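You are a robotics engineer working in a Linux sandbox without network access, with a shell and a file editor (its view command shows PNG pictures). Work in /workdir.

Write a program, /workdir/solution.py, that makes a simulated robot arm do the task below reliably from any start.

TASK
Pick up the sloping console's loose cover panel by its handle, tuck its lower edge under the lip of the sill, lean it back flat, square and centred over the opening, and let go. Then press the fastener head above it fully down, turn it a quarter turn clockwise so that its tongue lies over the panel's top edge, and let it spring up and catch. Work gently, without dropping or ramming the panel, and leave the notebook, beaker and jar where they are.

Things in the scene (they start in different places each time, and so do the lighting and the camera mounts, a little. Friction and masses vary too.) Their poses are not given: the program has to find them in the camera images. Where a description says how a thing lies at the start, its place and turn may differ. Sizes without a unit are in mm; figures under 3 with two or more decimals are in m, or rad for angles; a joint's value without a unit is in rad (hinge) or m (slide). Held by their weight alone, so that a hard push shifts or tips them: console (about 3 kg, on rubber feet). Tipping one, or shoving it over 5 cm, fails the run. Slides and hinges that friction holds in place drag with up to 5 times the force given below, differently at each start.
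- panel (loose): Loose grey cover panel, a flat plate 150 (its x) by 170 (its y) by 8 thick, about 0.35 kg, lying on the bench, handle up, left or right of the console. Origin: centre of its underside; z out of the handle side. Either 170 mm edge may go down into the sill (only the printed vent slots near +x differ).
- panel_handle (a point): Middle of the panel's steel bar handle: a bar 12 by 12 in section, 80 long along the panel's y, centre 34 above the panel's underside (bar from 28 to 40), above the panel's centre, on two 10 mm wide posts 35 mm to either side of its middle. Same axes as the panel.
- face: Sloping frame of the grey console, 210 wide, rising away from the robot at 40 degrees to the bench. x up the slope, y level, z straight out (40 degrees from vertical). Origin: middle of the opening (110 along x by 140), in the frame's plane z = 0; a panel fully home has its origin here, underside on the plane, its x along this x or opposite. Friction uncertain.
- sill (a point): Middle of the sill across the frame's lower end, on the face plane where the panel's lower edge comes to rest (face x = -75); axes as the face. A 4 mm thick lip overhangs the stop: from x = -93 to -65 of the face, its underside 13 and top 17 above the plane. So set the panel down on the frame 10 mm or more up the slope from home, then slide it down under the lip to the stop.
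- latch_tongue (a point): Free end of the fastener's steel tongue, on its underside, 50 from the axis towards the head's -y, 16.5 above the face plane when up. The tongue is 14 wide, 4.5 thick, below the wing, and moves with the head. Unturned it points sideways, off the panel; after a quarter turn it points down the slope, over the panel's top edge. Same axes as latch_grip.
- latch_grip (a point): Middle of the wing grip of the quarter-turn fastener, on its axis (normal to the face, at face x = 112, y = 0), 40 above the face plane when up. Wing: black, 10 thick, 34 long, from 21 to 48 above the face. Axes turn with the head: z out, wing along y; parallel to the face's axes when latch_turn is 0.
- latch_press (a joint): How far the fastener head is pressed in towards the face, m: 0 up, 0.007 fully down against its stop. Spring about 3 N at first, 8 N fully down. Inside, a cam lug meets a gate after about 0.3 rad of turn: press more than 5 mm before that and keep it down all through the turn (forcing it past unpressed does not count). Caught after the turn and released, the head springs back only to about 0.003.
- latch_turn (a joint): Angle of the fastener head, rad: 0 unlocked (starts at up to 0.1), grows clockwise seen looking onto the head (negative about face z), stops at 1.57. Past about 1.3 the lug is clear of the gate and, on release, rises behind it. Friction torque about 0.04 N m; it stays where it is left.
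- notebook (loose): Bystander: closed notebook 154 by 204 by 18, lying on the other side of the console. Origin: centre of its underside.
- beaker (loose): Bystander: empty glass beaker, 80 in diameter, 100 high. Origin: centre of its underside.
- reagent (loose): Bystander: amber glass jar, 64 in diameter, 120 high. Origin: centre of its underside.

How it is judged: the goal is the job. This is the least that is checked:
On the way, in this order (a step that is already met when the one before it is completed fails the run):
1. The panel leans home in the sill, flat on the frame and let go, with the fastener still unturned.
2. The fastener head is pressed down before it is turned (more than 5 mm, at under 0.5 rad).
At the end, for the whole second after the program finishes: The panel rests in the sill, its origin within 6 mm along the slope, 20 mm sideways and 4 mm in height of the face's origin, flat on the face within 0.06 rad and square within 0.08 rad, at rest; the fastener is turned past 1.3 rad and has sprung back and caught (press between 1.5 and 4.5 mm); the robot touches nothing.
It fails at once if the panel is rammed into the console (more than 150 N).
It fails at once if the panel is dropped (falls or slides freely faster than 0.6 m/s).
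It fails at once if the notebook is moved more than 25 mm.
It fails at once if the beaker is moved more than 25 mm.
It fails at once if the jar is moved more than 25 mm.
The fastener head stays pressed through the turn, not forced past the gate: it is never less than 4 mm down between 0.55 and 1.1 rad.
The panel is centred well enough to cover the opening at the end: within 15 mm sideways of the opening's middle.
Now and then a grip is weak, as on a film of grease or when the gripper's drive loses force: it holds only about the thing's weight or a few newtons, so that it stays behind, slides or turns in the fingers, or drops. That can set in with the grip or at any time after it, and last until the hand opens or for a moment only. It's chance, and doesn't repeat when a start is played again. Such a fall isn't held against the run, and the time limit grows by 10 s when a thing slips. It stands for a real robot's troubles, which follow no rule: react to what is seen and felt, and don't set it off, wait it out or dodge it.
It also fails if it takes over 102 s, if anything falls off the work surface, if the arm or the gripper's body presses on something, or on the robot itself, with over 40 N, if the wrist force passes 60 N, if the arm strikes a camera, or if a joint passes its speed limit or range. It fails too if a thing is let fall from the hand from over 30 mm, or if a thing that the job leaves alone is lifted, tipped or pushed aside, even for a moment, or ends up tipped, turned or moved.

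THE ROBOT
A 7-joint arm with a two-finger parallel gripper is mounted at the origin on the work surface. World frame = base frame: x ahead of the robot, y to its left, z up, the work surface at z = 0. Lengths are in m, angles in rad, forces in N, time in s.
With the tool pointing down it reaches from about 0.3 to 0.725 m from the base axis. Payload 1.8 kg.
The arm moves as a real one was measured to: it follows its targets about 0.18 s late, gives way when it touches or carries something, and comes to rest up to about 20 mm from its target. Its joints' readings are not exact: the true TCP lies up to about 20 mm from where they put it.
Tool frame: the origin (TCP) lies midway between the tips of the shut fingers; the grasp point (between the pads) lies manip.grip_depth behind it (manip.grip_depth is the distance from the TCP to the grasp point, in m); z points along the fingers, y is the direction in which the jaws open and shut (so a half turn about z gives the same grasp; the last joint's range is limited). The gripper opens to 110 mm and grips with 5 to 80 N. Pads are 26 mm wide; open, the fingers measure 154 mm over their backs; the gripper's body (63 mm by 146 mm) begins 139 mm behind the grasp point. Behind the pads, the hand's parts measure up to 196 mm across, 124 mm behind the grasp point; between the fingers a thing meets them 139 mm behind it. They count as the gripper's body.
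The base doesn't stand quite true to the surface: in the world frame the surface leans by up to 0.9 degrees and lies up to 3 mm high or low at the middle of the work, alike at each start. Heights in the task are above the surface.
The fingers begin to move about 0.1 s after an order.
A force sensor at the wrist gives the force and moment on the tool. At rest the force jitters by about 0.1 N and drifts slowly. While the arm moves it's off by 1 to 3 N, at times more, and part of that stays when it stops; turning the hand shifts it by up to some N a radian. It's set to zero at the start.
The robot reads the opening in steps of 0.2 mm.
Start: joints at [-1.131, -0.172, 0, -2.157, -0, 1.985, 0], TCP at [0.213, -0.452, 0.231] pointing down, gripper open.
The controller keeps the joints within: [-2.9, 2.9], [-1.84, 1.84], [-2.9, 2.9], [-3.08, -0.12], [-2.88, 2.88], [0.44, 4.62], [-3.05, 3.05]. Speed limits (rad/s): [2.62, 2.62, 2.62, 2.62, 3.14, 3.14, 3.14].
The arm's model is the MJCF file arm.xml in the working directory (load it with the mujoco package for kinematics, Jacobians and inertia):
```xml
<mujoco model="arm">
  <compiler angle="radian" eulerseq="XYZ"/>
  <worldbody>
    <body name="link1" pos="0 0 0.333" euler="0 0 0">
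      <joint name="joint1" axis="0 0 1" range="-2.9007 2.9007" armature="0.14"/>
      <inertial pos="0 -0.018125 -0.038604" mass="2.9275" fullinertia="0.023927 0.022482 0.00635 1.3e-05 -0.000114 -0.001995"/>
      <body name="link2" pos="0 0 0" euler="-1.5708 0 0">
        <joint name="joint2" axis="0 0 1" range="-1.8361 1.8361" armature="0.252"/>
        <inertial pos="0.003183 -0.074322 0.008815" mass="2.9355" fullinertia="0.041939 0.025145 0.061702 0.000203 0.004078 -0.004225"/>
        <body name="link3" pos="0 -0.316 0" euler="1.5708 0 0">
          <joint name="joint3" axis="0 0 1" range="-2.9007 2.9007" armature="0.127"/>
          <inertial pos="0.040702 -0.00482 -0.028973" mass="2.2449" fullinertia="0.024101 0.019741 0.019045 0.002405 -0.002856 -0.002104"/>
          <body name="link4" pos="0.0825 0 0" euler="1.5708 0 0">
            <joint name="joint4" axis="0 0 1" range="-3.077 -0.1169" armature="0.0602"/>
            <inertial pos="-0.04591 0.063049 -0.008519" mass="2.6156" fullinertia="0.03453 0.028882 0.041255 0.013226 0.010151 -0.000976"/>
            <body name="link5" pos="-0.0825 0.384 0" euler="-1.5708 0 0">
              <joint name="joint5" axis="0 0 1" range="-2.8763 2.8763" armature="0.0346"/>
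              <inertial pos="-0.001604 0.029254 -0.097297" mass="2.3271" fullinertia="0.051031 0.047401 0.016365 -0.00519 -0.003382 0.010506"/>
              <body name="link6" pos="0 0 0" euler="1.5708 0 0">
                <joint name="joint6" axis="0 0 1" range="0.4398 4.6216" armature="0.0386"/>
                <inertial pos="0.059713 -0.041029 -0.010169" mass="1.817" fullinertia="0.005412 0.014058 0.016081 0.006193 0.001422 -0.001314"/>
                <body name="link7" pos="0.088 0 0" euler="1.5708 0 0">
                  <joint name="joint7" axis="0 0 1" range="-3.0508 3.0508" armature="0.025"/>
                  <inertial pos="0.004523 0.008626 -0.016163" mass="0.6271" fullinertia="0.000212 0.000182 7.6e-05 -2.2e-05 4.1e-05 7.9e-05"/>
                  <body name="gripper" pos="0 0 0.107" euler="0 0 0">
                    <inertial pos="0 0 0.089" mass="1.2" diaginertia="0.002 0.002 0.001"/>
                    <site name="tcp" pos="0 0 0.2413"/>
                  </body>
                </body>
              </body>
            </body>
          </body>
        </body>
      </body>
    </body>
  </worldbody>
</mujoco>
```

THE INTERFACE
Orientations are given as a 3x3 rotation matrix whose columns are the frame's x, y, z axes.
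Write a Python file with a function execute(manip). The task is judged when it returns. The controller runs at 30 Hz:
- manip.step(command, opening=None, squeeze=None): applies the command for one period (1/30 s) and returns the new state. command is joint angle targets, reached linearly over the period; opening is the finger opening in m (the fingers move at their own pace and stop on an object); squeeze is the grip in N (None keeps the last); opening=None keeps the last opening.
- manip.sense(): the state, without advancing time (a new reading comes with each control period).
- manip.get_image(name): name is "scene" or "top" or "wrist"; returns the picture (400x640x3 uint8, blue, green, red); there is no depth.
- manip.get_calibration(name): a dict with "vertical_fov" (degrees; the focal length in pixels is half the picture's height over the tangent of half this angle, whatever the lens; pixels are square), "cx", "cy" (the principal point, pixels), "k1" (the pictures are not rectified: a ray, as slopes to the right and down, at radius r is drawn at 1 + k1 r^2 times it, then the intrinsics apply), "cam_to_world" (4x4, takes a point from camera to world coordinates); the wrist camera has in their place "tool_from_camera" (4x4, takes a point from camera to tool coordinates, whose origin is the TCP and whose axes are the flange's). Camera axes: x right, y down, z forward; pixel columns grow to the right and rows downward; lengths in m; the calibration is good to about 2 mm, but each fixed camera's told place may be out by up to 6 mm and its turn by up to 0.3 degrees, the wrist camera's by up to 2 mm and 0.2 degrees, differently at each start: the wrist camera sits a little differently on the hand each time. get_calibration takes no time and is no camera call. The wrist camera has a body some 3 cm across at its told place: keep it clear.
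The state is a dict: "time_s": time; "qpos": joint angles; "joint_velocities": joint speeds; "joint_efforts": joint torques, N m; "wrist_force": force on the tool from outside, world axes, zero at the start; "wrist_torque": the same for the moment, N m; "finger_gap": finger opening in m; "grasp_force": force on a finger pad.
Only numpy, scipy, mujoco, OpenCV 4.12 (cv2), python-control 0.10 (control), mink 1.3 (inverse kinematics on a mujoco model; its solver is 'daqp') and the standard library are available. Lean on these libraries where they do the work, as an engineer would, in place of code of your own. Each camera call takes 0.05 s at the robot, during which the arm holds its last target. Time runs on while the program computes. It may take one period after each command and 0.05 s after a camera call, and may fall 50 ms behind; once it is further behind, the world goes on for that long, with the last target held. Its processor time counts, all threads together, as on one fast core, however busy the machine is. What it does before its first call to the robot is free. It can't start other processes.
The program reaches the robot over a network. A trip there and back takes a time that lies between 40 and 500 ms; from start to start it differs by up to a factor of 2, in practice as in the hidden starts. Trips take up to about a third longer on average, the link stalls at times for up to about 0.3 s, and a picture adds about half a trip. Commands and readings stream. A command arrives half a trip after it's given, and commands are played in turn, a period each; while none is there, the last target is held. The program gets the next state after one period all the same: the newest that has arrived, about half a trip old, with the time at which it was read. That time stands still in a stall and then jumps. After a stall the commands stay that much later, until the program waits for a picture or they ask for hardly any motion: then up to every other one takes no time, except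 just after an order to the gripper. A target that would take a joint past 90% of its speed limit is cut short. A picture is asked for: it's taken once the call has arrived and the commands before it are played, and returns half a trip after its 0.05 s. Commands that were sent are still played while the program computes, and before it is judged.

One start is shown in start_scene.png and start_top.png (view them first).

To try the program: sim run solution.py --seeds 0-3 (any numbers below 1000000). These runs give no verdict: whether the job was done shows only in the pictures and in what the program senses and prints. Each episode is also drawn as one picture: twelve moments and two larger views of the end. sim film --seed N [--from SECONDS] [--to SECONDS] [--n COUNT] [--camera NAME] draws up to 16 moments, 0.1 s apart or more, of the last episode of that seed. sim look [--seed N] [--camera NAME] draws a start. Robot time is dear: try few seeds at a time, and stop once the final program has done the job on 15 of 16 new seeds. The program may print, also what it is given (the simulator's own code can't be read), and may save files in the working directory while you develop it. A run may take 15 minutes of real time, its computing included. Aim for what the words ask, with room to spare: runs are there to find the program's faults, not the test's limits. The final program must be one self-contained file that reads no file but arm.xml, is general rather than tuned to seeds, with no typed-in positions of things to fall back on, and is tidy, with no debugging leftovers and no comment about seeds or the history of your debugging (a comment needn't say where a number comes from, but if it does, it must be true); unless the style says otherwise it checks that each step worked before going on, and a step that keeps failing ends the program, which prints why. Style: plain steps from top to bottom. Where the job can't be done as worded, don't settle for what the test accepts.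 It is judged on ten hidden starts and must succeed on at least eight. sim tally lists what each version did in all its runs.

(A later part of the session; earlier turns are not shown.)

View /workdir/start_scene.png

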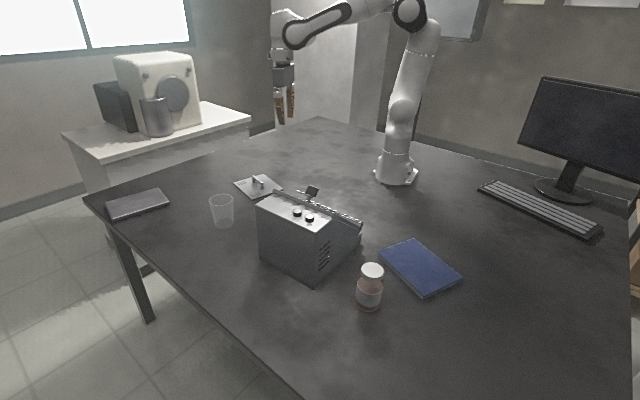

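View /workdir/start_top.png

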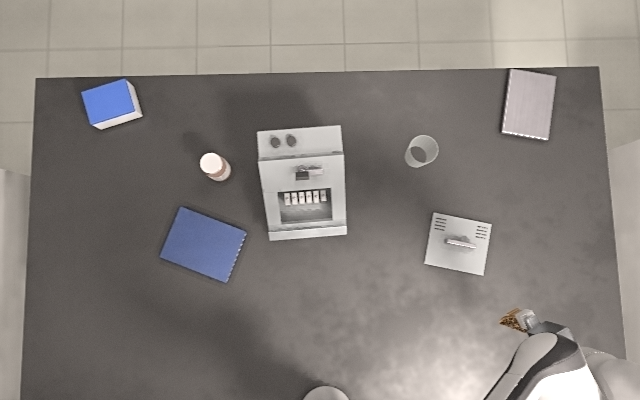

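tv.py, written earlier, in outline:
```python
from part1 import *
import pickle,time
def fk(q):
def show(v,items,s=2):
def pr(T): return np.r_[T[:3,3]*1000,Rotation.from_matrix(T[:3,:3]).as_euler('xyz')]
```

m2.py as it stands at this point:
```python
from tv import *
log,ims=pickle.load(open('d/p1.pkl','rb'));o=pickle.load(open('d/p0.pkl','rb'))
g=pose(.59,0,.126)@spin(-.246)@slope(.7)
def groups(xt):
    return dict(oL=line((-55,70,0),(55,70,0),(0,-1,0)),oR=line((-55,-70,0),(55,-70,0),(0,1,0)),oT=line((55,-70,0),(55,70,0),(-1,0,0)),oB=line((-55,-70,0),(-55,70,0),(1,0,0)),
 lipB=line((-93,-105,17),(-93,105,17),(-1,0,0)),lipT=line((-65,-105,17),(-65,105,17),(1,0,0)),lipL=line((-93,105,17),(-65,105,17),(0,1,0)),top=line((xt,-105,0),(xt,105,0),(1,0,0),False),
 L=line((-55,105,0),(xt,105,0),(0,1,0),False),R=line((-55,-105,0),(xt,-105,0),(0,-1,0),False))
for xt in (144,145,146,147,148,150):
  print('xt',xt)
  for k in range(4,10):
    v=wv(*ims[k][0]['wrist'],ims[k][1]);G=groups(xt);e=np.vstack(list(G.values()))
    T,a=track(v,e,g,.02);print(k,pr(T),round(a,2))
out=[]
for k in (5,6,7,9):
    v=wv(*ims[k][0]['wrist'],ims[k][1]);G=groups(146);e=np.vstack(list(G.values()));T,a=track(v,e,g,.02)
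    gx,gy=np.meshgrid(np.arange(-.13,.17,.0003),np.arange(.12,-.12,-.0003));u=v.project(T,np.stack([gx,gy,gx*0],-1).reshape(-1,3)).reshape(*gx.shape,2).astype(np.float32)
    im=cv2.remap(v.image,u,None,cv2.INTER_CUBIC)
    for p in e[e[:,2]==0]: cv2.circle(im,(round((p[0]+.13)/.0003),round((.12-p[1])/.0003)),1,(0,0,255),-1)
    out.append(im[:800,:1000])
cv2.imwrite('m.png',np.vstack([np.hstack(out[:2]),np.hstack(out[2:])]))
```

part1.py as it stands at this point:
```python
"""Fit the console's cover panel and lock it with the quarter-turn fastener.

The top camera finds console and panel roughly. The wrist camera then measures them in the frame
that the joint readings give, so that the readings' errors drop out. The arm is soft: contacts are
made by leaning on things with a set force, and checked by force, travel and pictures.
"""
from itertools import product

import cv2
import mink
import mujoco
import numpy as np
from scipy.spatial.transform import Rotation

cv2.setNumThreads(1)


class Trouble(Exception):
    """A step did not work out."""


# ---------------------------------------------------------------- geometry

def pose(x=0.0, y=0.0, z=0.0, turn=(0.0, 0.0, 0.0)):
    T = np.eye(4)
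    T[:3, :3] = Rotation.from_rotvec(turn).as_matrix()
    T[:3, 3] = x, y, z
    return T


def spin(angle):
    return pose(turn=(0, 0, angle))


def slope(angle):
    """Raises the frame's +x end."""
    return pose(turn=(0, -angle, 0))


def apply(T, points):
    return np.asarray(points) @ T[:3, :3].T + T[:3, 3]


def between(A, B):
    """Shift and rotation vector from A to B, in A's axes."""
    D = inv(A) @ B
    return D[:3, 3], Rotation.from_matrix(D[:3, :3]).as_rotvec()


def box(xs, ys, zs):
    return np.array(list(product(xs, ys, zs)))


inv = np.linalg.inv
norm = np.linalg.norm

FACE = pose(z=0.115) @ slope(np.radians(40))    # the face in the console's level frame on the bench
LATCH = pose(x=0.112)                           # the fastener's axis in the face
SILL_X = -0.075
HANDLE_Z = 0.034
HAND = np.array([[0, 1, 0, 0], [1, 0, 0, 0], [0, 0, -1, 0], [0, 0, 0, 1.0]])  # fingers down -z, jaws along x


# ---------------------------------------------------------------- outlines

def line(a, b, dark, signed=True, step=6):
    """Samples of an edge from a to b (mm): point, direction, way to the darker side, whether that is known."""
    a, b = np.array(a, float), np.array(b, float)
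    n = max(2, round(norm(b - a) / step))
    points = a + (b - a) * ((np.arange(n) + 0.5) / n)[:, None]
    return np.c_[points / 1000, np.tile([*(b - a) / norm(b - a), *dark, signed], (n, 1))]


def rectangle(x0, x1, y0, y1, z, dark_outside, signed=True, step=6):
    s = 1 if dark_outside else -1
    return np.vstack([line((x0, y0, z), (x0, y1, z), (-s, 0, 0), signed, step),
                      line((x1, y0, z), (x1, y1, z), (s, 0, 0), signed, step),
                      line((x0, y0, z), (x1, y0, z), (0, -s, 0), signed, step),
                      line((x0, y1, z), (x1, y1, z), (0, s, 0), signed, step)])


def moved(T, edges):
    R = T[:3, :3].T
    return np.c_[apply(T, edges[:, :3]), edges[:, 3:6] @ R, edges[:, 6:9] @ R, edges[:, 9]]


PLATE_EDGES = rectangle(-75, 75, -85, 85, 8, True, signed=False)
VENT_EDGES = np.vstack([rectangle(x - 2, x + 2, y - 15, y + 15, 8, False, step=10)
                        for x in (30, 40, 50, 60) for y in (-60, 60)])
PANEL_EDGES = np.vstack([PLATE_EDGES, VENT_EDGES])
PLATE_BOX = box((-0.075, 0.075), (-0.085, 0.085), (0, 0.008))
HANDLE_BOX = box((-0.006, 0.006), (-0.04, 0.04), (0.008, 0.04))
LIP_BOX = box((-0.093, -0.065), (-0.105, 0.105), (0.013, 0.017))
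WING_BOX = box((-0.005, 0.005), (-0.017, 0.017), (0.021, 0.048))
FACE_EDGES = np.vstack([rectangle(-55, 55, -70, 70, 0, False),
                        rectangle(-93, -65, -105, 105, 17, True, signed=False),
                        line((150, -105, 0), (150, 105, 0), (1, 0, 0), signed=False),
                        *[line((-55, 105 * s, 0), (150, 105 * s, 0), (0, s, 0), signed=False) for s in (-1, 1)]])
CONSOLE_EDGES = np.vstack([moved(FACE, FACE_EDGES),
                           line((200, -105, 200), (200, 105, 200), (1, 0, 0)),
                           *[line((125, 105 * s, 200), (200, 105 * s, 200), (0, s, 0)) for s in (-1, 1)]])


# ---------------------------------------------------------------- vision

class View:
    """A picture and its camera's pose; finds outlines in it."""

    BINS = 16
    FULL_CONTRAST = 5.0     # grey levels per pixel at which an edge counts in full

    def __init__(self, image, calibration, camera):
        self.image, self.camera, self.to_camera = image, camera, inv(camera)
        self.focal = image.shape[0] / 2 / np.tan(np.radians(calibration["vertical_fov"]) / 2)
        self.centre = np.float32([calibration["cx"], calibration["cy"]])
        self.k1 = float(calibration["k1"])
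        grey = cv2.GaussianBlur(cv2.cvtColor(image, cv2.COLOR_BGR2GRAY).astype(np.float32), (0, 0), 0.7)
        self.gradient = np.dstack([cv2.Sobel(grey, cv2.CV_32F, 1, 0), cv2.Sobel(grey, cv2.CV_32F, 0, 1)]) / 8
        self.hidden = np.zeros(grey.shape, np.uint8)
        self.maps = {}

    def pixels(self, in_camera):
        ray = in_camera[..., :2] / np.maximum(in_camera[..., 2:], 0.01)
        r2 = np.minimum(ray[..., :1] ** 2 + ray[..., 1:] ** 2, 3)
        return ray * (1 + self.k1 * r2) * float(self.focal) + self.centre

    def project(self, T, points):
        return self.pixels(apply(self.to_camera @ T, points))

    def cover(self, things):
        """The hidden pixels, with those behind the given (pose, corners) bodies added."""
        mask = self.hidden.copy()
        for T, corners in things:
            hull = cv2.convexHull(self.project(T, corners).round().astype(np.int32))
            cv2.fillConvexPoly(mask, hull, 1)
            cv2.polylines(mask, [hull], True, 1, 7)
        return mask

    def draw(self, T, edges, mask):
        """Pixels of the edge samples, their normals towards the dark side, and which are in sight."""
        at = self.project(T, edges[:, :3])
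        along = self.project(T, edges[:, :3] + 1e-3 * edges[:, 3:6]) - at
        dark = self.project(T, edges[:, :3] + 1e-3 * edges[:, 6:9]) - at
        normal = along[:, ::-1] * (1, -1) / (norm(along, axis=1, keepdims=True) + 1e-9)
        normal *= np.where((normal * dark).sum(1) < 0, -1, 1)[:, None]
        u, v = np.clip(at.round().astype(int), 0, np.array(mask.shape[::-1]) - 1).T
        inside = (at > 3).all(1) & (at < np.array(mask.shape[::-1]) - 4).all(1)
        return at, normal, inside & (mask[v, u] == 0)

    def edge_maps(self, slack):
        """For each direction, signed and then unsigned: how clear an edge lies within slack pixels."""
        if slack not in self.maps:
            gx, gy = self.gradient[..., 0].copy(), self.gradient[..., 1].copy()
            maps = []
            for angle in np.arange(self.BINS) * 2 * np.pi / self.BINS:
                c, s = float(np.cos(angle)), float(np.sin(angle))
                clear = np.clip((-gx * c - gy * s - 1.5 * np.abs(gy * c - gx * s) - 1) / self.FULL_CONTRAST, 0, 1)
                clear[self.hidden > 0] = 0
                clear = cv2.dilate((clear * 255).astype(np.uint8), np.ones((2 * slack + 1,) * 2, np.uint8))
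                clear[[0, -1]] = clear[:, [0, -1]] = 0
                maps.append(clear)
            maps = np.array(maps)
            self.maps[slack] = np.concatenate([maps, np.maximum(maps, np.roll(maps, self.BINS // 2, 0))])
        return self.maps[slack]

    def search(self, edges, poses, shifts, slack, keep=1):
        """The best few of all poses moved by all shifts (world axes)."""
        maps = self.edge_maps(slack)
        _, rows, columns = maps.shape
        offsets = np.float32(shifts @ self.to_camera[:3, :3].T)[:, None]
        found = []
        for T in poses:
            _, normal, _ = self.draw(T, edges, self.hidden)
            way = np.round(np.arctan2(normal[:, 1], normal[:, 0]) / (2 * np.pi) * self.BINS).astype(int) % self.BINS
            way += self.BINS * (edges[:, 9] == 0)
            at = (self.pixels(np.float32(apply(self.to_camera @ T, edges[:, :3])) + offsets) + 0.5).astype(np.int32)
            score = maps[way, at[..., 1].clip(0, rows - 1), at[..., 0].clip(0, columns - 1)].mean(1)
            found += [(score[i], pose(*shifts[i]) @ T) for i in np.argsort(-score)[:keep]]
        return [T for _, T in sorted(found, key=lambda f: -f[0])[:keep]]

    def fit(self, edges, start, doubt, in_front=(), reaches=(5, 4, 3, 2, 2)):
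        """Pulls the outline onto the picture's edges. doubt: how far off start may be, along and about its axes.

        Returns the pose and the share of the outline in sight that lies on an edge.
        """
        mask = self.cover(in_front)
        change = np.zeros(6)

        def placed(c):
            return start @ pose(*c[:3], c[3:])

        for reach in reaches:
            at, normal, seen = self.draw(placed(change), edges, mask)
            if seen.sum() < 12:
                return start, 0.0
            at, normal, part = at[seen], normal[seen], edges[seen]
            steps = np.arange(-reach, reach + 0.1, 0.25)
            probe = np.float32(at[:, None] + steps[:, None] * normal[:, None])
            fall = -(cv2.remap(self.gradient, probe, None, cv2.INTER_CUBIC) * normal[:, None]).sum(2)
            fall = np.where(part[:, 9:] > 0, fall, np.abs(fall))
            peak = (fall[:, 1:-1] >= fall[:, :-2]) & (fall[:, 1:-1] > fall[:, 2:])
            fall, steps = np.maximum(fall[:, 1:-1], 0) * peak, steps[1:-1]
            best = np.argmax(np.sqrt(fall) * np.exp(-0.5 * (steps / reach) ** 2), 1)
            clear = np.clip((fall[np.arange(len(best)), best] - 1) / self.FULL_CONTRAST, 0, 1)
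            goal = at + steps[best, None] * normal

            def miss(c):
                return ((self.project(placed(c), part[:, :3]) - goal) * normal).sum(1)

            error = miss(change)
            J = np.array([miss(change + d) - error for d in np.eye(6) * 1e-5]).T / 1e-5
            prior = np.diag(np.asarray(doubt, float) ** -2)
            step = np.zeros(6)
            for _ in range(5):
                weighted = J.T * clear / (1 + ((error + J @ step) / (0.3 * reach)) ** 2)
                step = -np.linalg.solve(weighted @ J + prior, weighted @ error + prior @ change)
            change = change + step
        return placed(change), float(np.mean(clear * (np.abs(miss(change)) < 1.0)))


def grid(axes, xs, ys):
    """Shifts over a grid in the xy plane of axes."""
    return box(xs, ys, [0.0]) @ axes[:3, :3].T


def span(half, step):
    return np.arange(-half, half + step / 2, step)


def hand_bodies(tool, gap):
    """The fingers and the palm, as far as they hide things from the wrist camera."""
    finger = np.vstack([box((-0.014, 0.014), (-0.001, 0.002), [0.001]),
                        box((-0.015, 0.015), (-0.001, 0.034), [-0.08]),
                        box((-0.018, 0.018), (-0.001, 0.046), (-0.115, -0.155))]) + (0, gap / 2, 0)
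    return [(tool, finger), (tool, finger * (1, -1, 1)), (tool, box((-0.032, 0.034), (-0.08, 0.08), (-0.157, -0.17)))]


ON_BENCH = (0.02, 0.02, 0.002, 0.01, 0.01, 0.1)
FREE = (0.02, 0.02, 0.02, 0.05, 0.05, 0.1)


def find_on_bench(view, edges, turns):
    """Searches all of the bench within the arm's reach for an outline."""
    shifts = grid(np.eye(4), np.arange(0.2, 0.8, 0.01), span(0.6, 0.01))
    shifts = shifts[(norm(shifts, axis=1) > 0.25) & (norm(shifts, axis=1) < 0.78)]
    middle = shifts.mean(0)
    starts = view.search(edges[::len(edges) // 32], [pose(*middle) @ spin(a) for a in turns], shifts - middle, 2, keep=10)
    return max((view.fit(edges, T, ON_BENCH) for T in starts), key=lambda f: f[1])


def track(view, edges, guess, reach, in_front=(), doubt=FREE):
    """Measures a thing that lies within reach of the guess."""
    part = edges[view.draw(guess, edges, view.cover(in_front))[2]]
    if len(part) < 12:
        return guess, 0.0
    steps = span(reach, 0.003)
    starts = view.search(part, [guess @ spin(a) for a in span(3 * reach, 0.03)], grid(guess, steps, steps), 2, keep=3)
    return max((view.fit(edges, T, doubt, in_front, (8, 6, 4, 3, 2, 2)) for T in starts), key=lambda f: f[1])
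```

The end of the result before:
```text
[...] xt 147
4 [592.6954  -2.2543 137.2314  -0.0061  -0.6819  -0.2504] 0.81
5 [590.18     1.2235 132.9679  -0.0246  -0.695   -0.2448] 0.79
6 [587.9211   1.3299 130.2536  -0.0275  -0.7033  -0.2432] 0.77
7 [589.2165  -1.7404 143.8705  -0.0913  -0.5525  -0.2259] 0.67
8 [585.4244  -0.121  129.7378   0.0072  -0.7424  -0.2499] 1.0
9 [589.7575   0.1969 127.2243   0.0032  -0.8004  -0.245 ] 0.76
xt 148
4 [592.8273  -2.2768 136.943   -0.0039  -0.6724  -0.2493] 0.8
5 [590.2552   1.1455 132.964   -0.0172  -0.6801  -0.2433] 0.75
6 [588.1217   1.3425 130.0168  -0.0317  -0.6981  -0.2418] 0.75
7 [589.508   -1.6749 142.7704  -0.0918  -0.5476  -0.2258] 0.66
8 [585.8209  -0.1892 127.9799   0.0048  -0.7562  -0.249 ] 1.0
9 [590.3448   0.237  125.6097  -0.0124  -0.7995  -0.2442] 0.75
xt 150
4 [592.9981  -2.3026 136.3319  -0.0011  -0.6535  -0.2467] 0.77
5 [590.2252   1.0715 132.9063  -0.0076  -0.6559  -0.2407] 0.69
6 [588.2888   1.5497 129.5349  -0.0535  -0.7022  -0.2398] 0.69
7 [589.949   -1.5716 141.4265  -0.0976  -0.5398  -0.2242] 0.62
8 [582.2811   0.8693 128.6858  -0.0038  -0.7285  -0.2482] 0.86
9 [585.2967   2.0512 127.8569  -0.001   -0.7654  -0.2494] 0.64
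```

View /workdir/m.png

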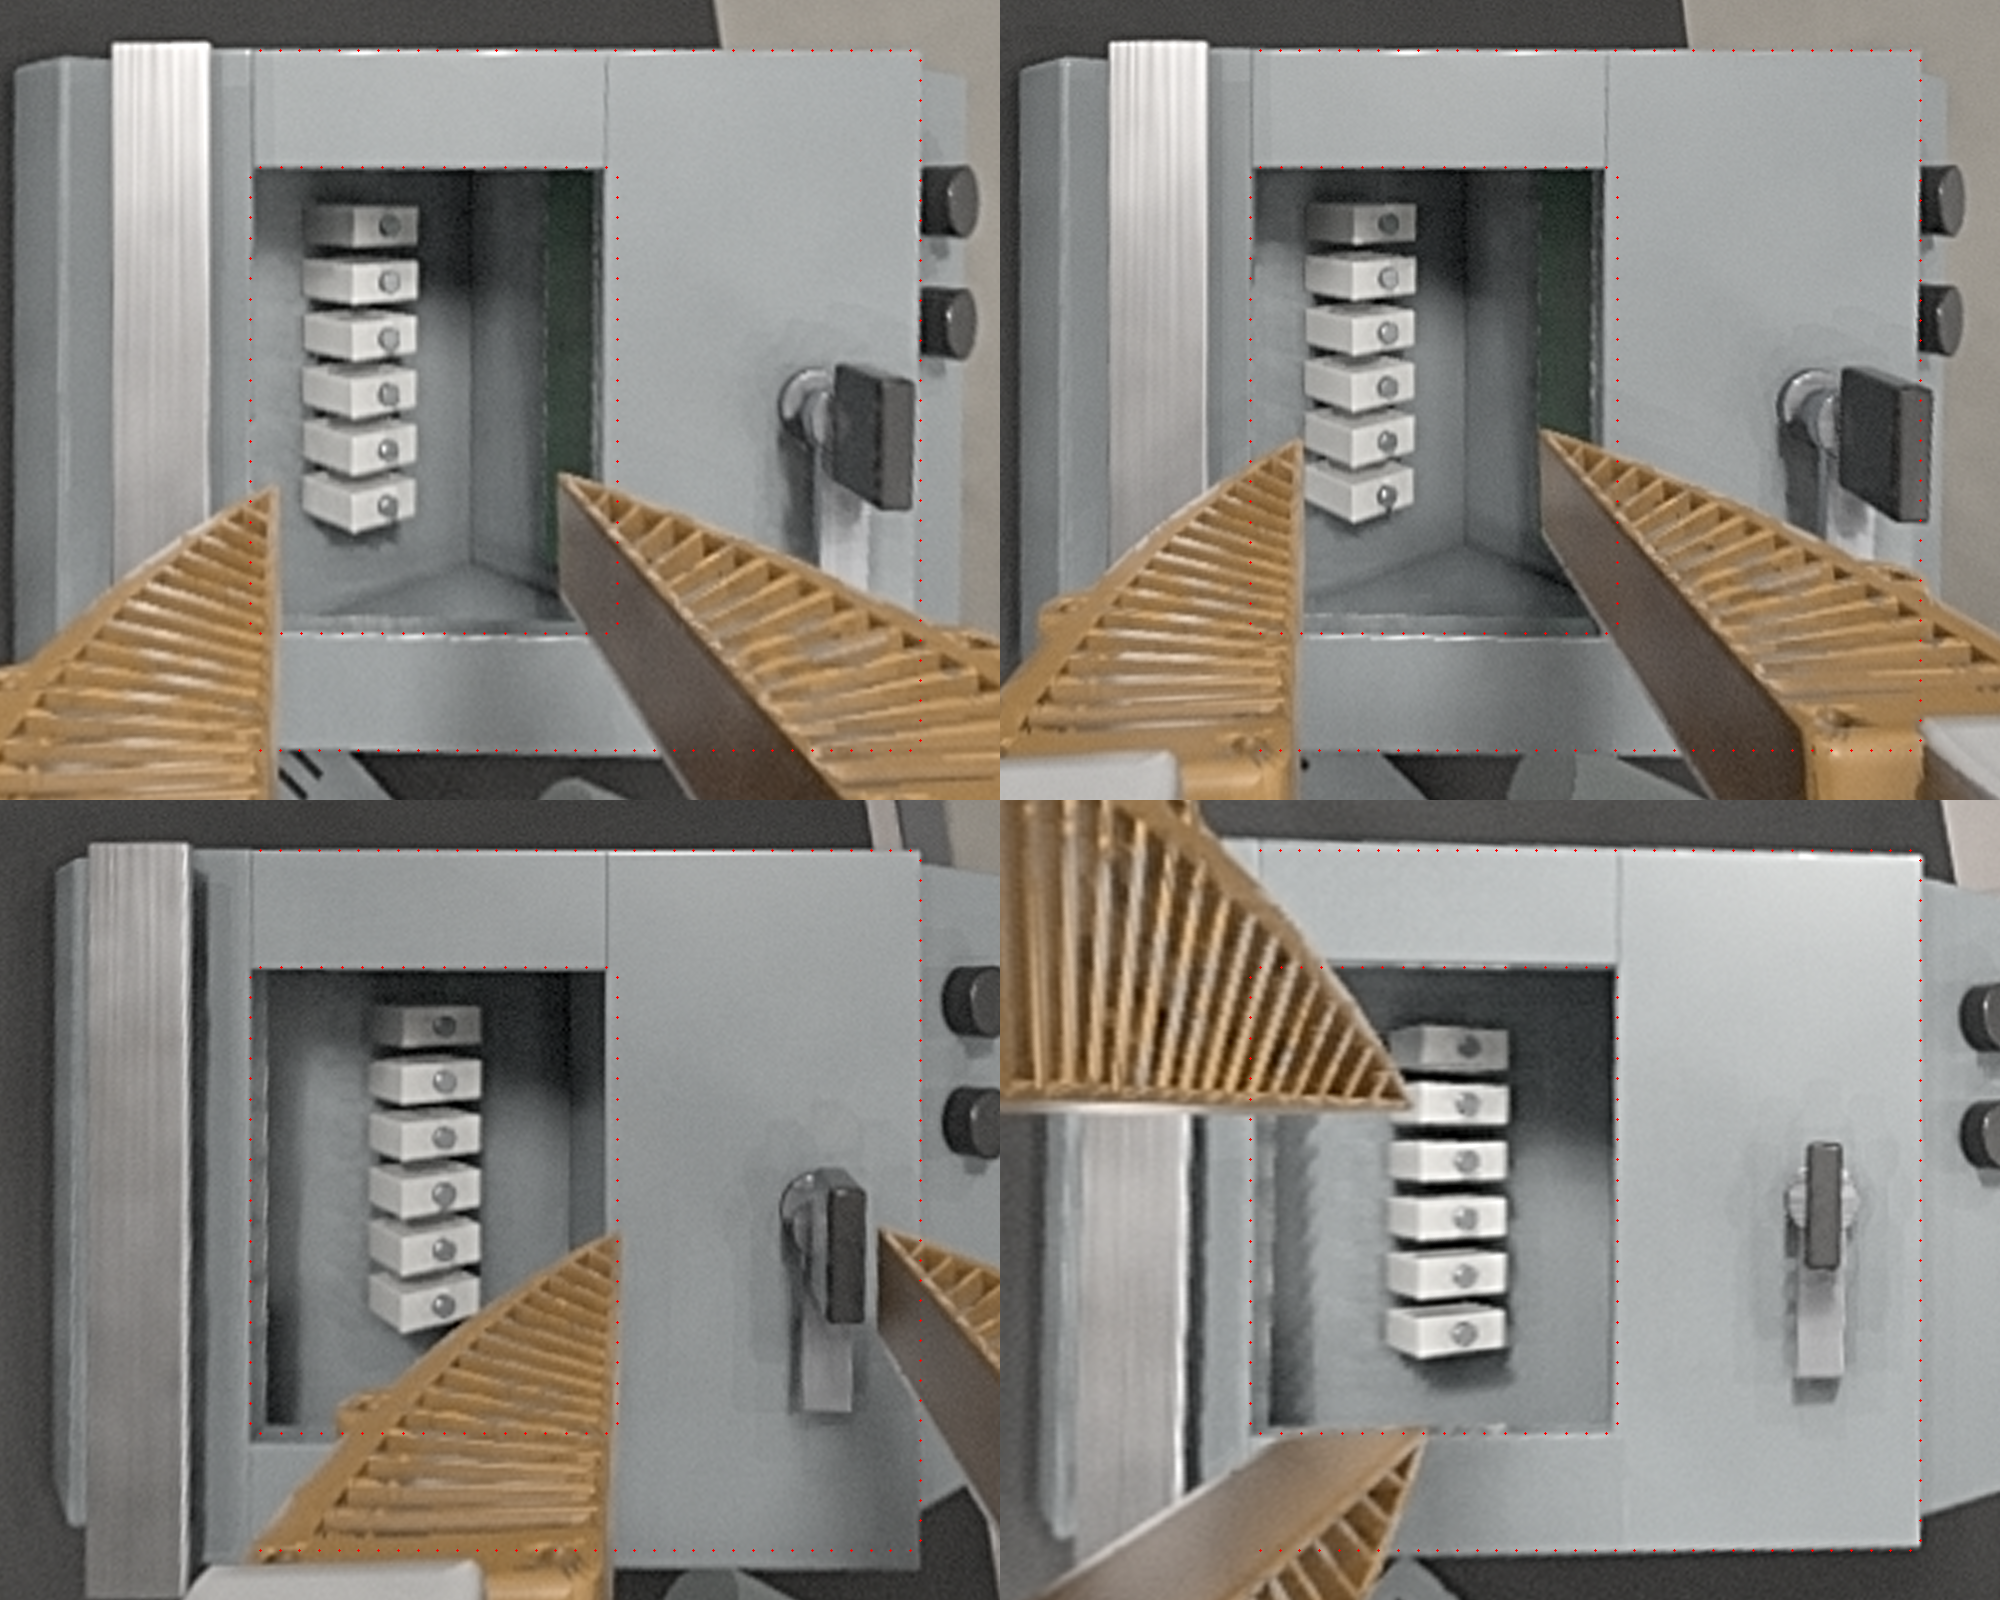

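```bash
cd /workdir; sed -i 's/(144,145,146,147,148,150)/(153,154,155,156,157)/; s/groups(146)/groups(155)/' m2.py; OMP_NUM_THREADS=1 python3 m2.py
```

View /workdir/m.png

```text
xt 153
4 [593.6377  -2.3783 134.6163   0.0012  -0.6339  -0.2448] 0.78
5 [590.2526   1.0571 132.3367   0.0059  -0.6266  -0.2375] 0.65
6 [589.0537   1.5634 128.2301  -0.0598  -0.6849  -0.2366] 0.65
7 [594.935   -1.8199 119.4252  -0.008   -0.702   -0.245 ] 0.73
8 [580.1197   1.6391 126.7312  -0.0103  -0.7274  -0.2478] 0.95
9 [582.522    2.63   126.5247   0.0013  -0.7573  -0.2488] 0.65
xt 154
4 [593.7875  -2.3835 134.1509   0.0008  -0.6276  -0.2443] 0.8
5 [590.3506   1.0848 131.3091   0.0068  -0.6266  -0.2378] 0.65
6 [589.2877   1.5914 127.8441  -0.0623  -0.6789  -0.2355] 0.67
7 [595.4336  -1.802  118.7301  -0.0109  -0.6895  -0.2434] 0.72
8 [580.3182   1.5768 125.1074  -0.0084  -0.7386  -0.248 ] 0.94
9 [588.9919   0.7476 128.7309   0.0863  -0.803   -0.2731] 0.6
xt 155
4 [593.6388  -2.3382 134.085    0.0014  -0.6179  -0.2433] 0.78
5 [590.6606   1.0796 130.6579   0.0075  -0.6222  -0.2373] 0.64
6 [591.0574   1.6545 124.8113  -0.0468  -0.6921  -0.2396] 0.66
7 [592.2336  -2.1461 127.9861  -0.0196  -0.7112  -0.2446] 0.67
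8 [580.3318   1.0997 123.6996   0.0088  -0.7505  -0.2497] 0.93
9 [589.0136   0.7282 128.7812   0.0862  -0.8039  -0.2734] 0.57
xt 156
4 [593.6234  -2.3169 133.947    0.0029  -0.6095  -0.2424] 0.81
5 [590.6571   1.1079 130.4411   0.0078  -0.615   -0.2364] 0.69
6 [591.509    1.6569 124.227   -0.0415  -0.686   -0.2395] 0.69
7 [592.7235  -2.1104 126.6922  -0.0203  -0.7064  -0.2439] 0.65
8 [577.9703   1.965  124.6615  -0.003   -0.7285  -0.2483] 0.9
9 [589.0774   0.6758 128.8112   0.0631  -0.8006  -0.2654] 0.58
xt 157
4 [593.5203  -2.2768 133.9637   0.0022  -0.5994  -0.242 ] 0.79
5 [589.5402   1.2038 133.8564  -0.0121  -0.7164  -0.2489] 0.79
6 [591.5826   1.702  124.2473  -0.0433  -0.6778  -0.2386] 0.68
7 [593.4808  -1.9465 122.0445   0.0016  -0.7349  -0.2498] 0.64
8 [574.5954   2.3673 126.8393   0.004   -0.7002  -0.2478] 0.94
9 [589.0583   0.7552 128.859    0.0789  -0.8021  -0.2712] 0.59
```

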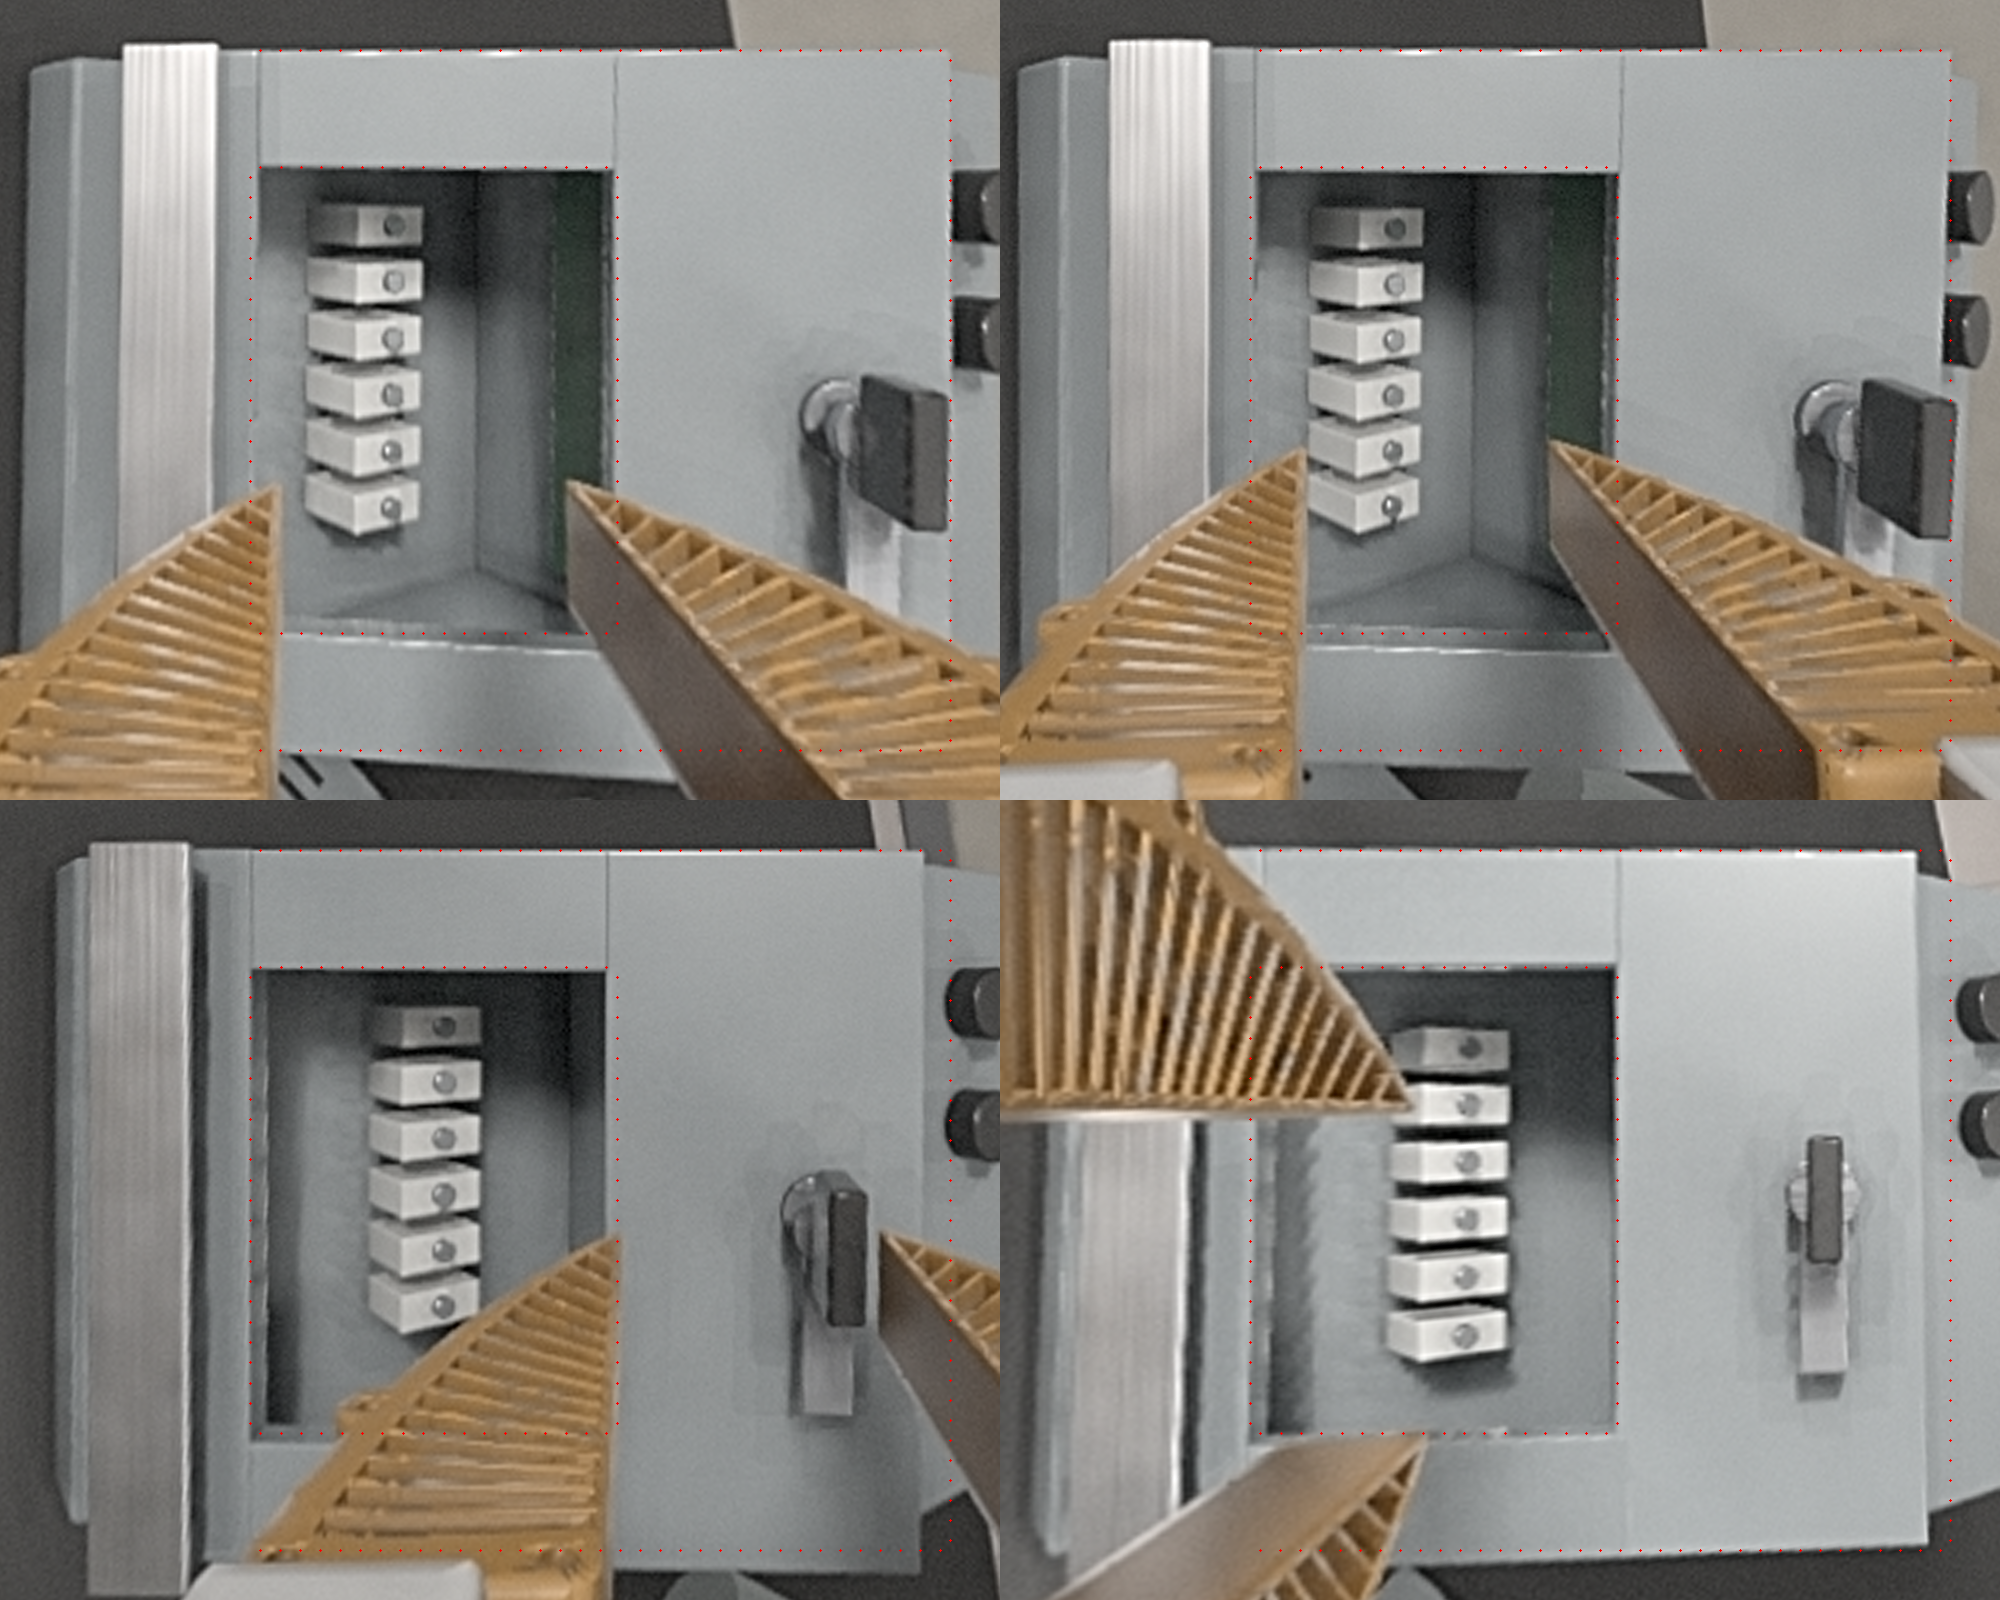

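```bash
cd /workdir; cat > m3.py <<'E'
from tv import *
from scipy.optimize import least_squares
log,ims=pickle.load(open('d/p1.pkl','rb'))
g=pose(.59,0,.131)@spin(-.246)@slope(.72)
def L(a,b,d,sg=True,n=20):
    a,b=np.array(a,float),np.array(b,float);P=a+(b-a)*((np.arange(n)+.5)/n)[:,None]
    return np.c_[P/1000,np.tile([*(b-a)/norm(b-a),*d,sg],(n,1))]
names='x0 x1 oy xt l0 l1 ly'.split()
def E(p):
    x0,x1,oy,xt,l0,l1,ly=p
    return np.vstack([L((x0,oy,0),(x1,oy,0),(0,-1,0)),L((x0,-oy,0),(x1,-oy,0),(0,1,0)),L((x1,-oy,0),(x1,oy,0),(-1,0,0)),L((x0,-oy,0),(x0,oy,0),(1,0,0)),
 L((l0,-105,17),(l0,105,17),(-1,0,0)),L((l1,-105,17),(l1,105,17),(1,0,0)),L((l0,ly,17),(l1,ly,17),(0,1,0),n=6),L((xt,-105,0),(xt,105,0),(1,0,0),False),
 L((-55,105,0),(xt,105,0),(0,1,0),False),L((-55,-105,0),(xt,-105,0),(0,-1,0),False)])
V=[wv(*ims[k][0]['wrist'],ims[k][1]) for k in range(4,10)]
p=np.array([-55,52,70,144,-93,-65,105.])
Ts=[track(v,E(p),g,.02)[0] for v in V]
for it,reach in enumerate((6,5,4,3,3,2,2)):
    obs=[]
    for v,T in zip(V,Ts):
        e=E(p);at,n,seen=v.draw(T,e,v.hidden);st=np.arange(-reach,reach+.01,.1)
        f=-(cv2.remap(v.gradient,np.float32(at[:,None]+st[:,None]*n[:,None]),None,cv2.INTER_CUBIC)*n[:,None]).sum(2);f=np.where(e[:,9:]>0,f,abs(f))
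        b=f.argmax(1);seen&=(f.max(1)>4)&(b>0)&(b<len(st)-1);obs.append((at+st[b,None]*n,n,seen))
    def res(x):
        e=E(x[:7]);return np.concatenate([((v.project(T@pose(*x[7+6*i:10+6*i],x[10+6*i:13+6*i]),e[:,:3])-o[0])*o[1]).sum(1)[o[2]] for i,(v,T,o) in enumerate(zip(V,Ts,obs))]+[[(x[5]+65)*3]])
    s=least_squares(res,np.r_[p,np.zeros(36)],loss='cauchy',f_scale=.5,x_scale='jac');x=s.x;p=x[:7]
    Ts=[T@pose(*x[7+6*i:10+6*i],x[10+6*i:13+6*i]) for i,T in enumerate(Ts)]
    print(dict(zip(names,p.round(1).tolist())),np.median(abs(s.fun)))
for T in Ts: print(pr(T))
out=[]
for k in (1,2,3,5):
    v,T=V[k],Ts[k];e=E(p)
    gx,gy=np.meshgrid(np.arange(-.13,.17,.0003),np.arange(.12,-.12,-.0003));u=v.project(T,np.stack([gx,gy,gx*0],-1).reshape(-1,3)).reshape(*gx.shape,2).astype(np.float32)
    im=cv2.remap(v.image,u,None,cv2.INTER_CUBIC)
    c=(inv(T)@v.camera)[:3,3]
    for P in np.vstack([e[:,:3],apply(LATCH,WING_BOX)]):
        P=c+(P-c)*c[2]/(c[2]-P[2]);cv2.circle(im,(round((P[0]+.13)/.0003),round((.12-P[1])/.0003)),2,(0,0,255),-1)
    out.append(im[:800,:1000])
cv2.imwrite('m.png',np.vstack([np.hstack(out[:2]),np.hstack(out[2:])]))
E
OMP_NUM_THREADS=1 python3 m3.py
```

View /workdir/m.png

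```text
{'x0': -54.8, 'x1': 49.6, 'oy': 69.6, 'xt': 141.4, 'l0': -92.5, 'l1': -65.0, 'ly': 104.7} 0.1568001544144075
{'x0': -54.8, 'x1': 49.6, 'oy': 69.6, 'xt': 141.3, 'l0': -92.5, 'l1': -65.0, 'ly': 104.7} 0.14587715527560652
{'x0': -55.0, 'x1': 49.6, 'oy': 69.6, 'xt': 141.3, 'l0': -92.5, 'l1': -65.0, 'ly': 104.6} 0.15801063406767554
{'x0': -55.1, 'x1': 49.6, 'oy': 69.6, 'xt': 141.2, 'l0': -92.6, 'l1': -65.0, 'ly': 104.6} 0.15344852874108084
{'x0': -55.0, 'x1': 49.6, 'oy': 69.6, 'xt': 141.3, 'l0': -92.5, 'l1': -65.0, 'ly': 104.6} 0.17554077270561708
{'x0': -55.1, 'x1': 49.6, 'oy': 69.6, 'xt': 141.3, 'l0': -92.6, 'l1': -65.0, 'ly': 104.7} 0.15045756860794407
{'x0': -55.1, 'x1': 49.6, 'oy': 69.6, 'xt': 141.3, 'l0': -92.5, 'l1': -65.0, 'ly': 104.6} 0.1486160541037099
[591.7949  -1.9773 138.9442  -0.0109  -0.7466  -0.2558]
[588.7211   1.4599 134.8783  -0.0035  -0.7339  -0.253 ]
[586.5402   1.539  132.1524  -0.0045  -0.7319  -0.2519]
[589.7202  -2.0854 134.4386  -0.0112  -0.7362  -0.2502]
[589.203   -1.1406 133.9001   0.0105  -0.7396  -0.2508]
[589.79     0.8981 135.8446   0.0006  -0.7376  -0.2497]
```

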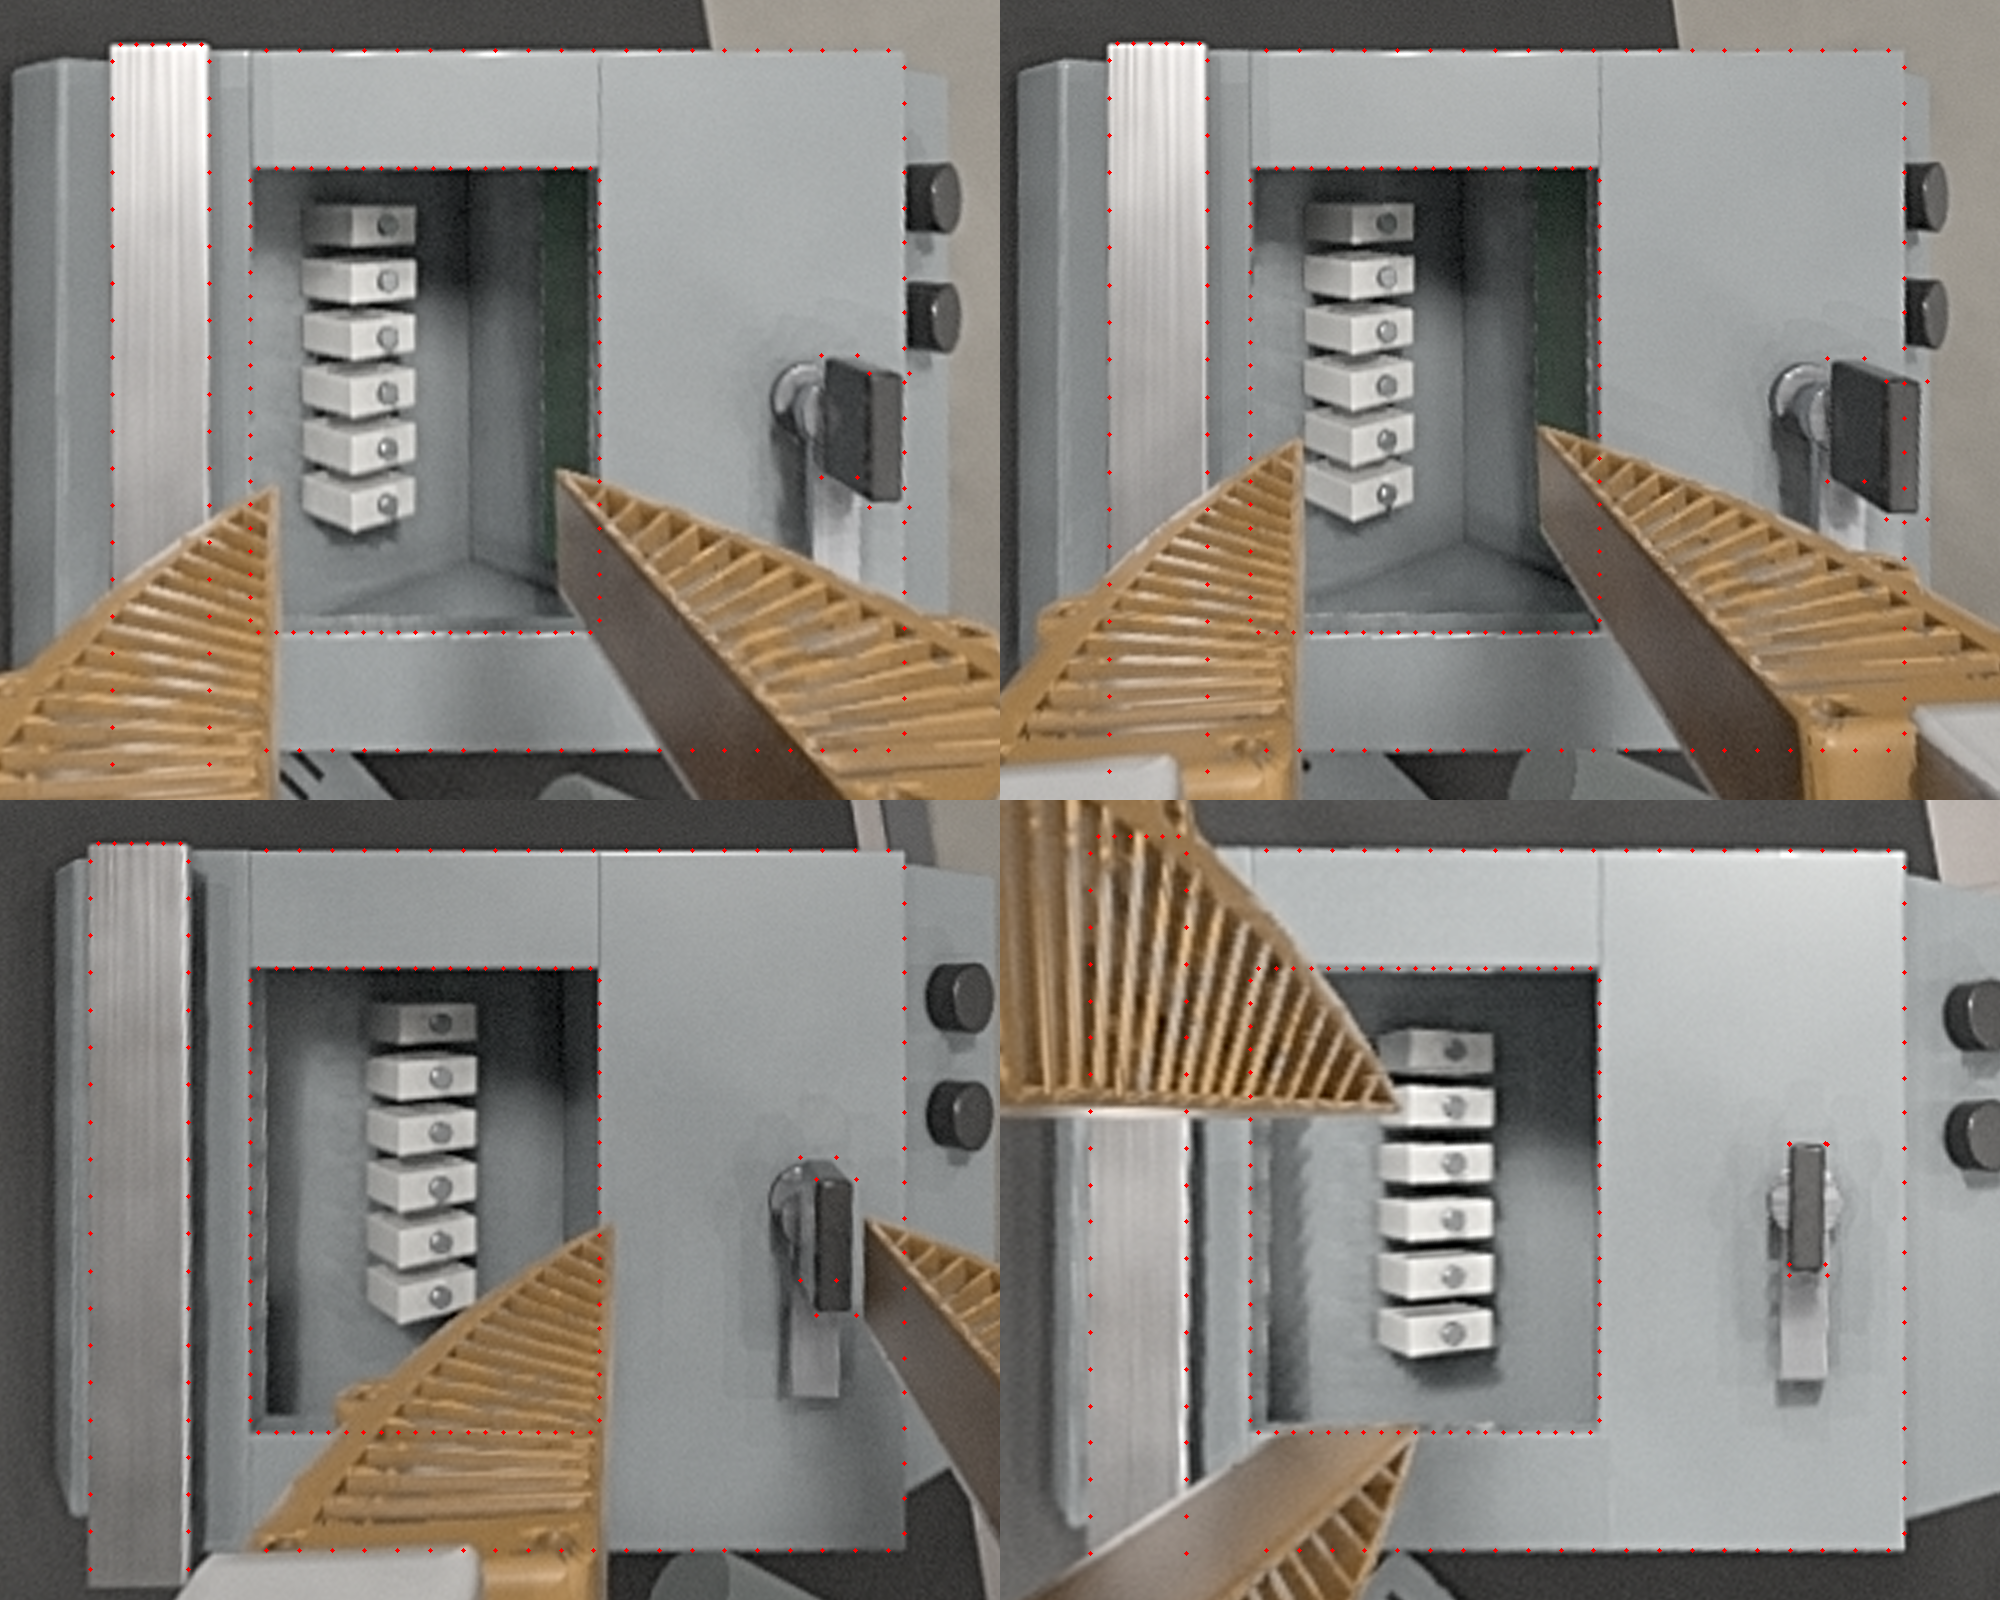

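```bash
cd /workdir; python3 - <<'E'
s=open('part1.py').read()
s=s.replace("rectangle(-55, 55, -70, 70, 0, False)","rectangle(-55, 49.7, -69.7, 69.7, 0, False)").replace("(150, -105, 0), (150, 105, 0)","(141.5, -105, 0), (141.5, 105, 0)").replace("(150, 105 * s, 0)","(141.5, 105 * s, 0)").replace("pose(z=0.115)","pose(z=0.125)").replace("rectangle(-93, -65,","rectangle(-92.7, -65,")
open('part1.py','w').write(s)
E
cat > m4.py <<'E'
from tv import *
from scipy.optimize import least_squares
log,ims=pickle.load(open('d/p1.pkl','rb'));o=pickle.load(open('d/p0.pkl','rb'))
vt=View(*o['top'],o['top'][1]['cam_to_world']);vs=View(*ims[0][0]['scene'],o['scene'][1]['cam_to_world'])
con,a=vt.fit(moved(FACE,FACE_EDGES),pose(.583,.003)@spin(-.26),ON_BENCH);print(pr(con),a)
z=lambda u,v:np.array([(u+.5)/6-.5+200,(v-870+.5)/6-.5+160])
for name,px,y in (('rearL',z(402,1243),.105),('rearR',z(194,1030),-.105),('topL',z(560,1152),.105),('topR',z(337,953),-.105),('footrear',z(435,1568),.105),('nosetop',z(868,1303),.105),('nosebot',z(866,1355),.105),('lip',z(877,1243),.105)):
    s=least_squares(lambda p:vs.project(con,[[p[0],y,p[1]]])[0]-px,[0,.1]);print(name,s.x*1000)
print(apply(FACE,[[.1415,0,0],[-.093,0,.017]]))
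for xr in range(180,200,2):
    e=line((xr,-100,205),(xr,100,205),(1,0,0));at,n,_=vt.draw(con,e,vt.hidden);print(xr,-(cv2.remap(vt.gradient,np.float32(at[None]),None,cv2.INTER_CUBIC)[0]*n).sum(1).mean())
E
python3 m4.py
```

```text
[588.5321   0.8416   1.4186  -0.0005  -0.0037  -0.2729] 1.0
rearL [181.584  205.5865]
rearR [180.1919 204.897 ]
topL [103.0538 219.4788]
topR [100.3306 221.7684]
footrear [181.4053  12.927 ]
nosetop [-83.258   46.3985]
nosebot [-84.5223   9.7705]
lip [-86.5598  84.7303]
[[ 0.1084  0.      0.216 ]
 [-0.0822  0.      0.0782]]
180 -1.4047489208614816
182 9.109413803814657
184 32.53759339671541
186 51.13860573737156
188 44.10765447876819
190 19.490772229662188
192 1.780033303884455
194 -2.979558743538061
196 -2.4412249734391156
198 -1.4360539687008962
```

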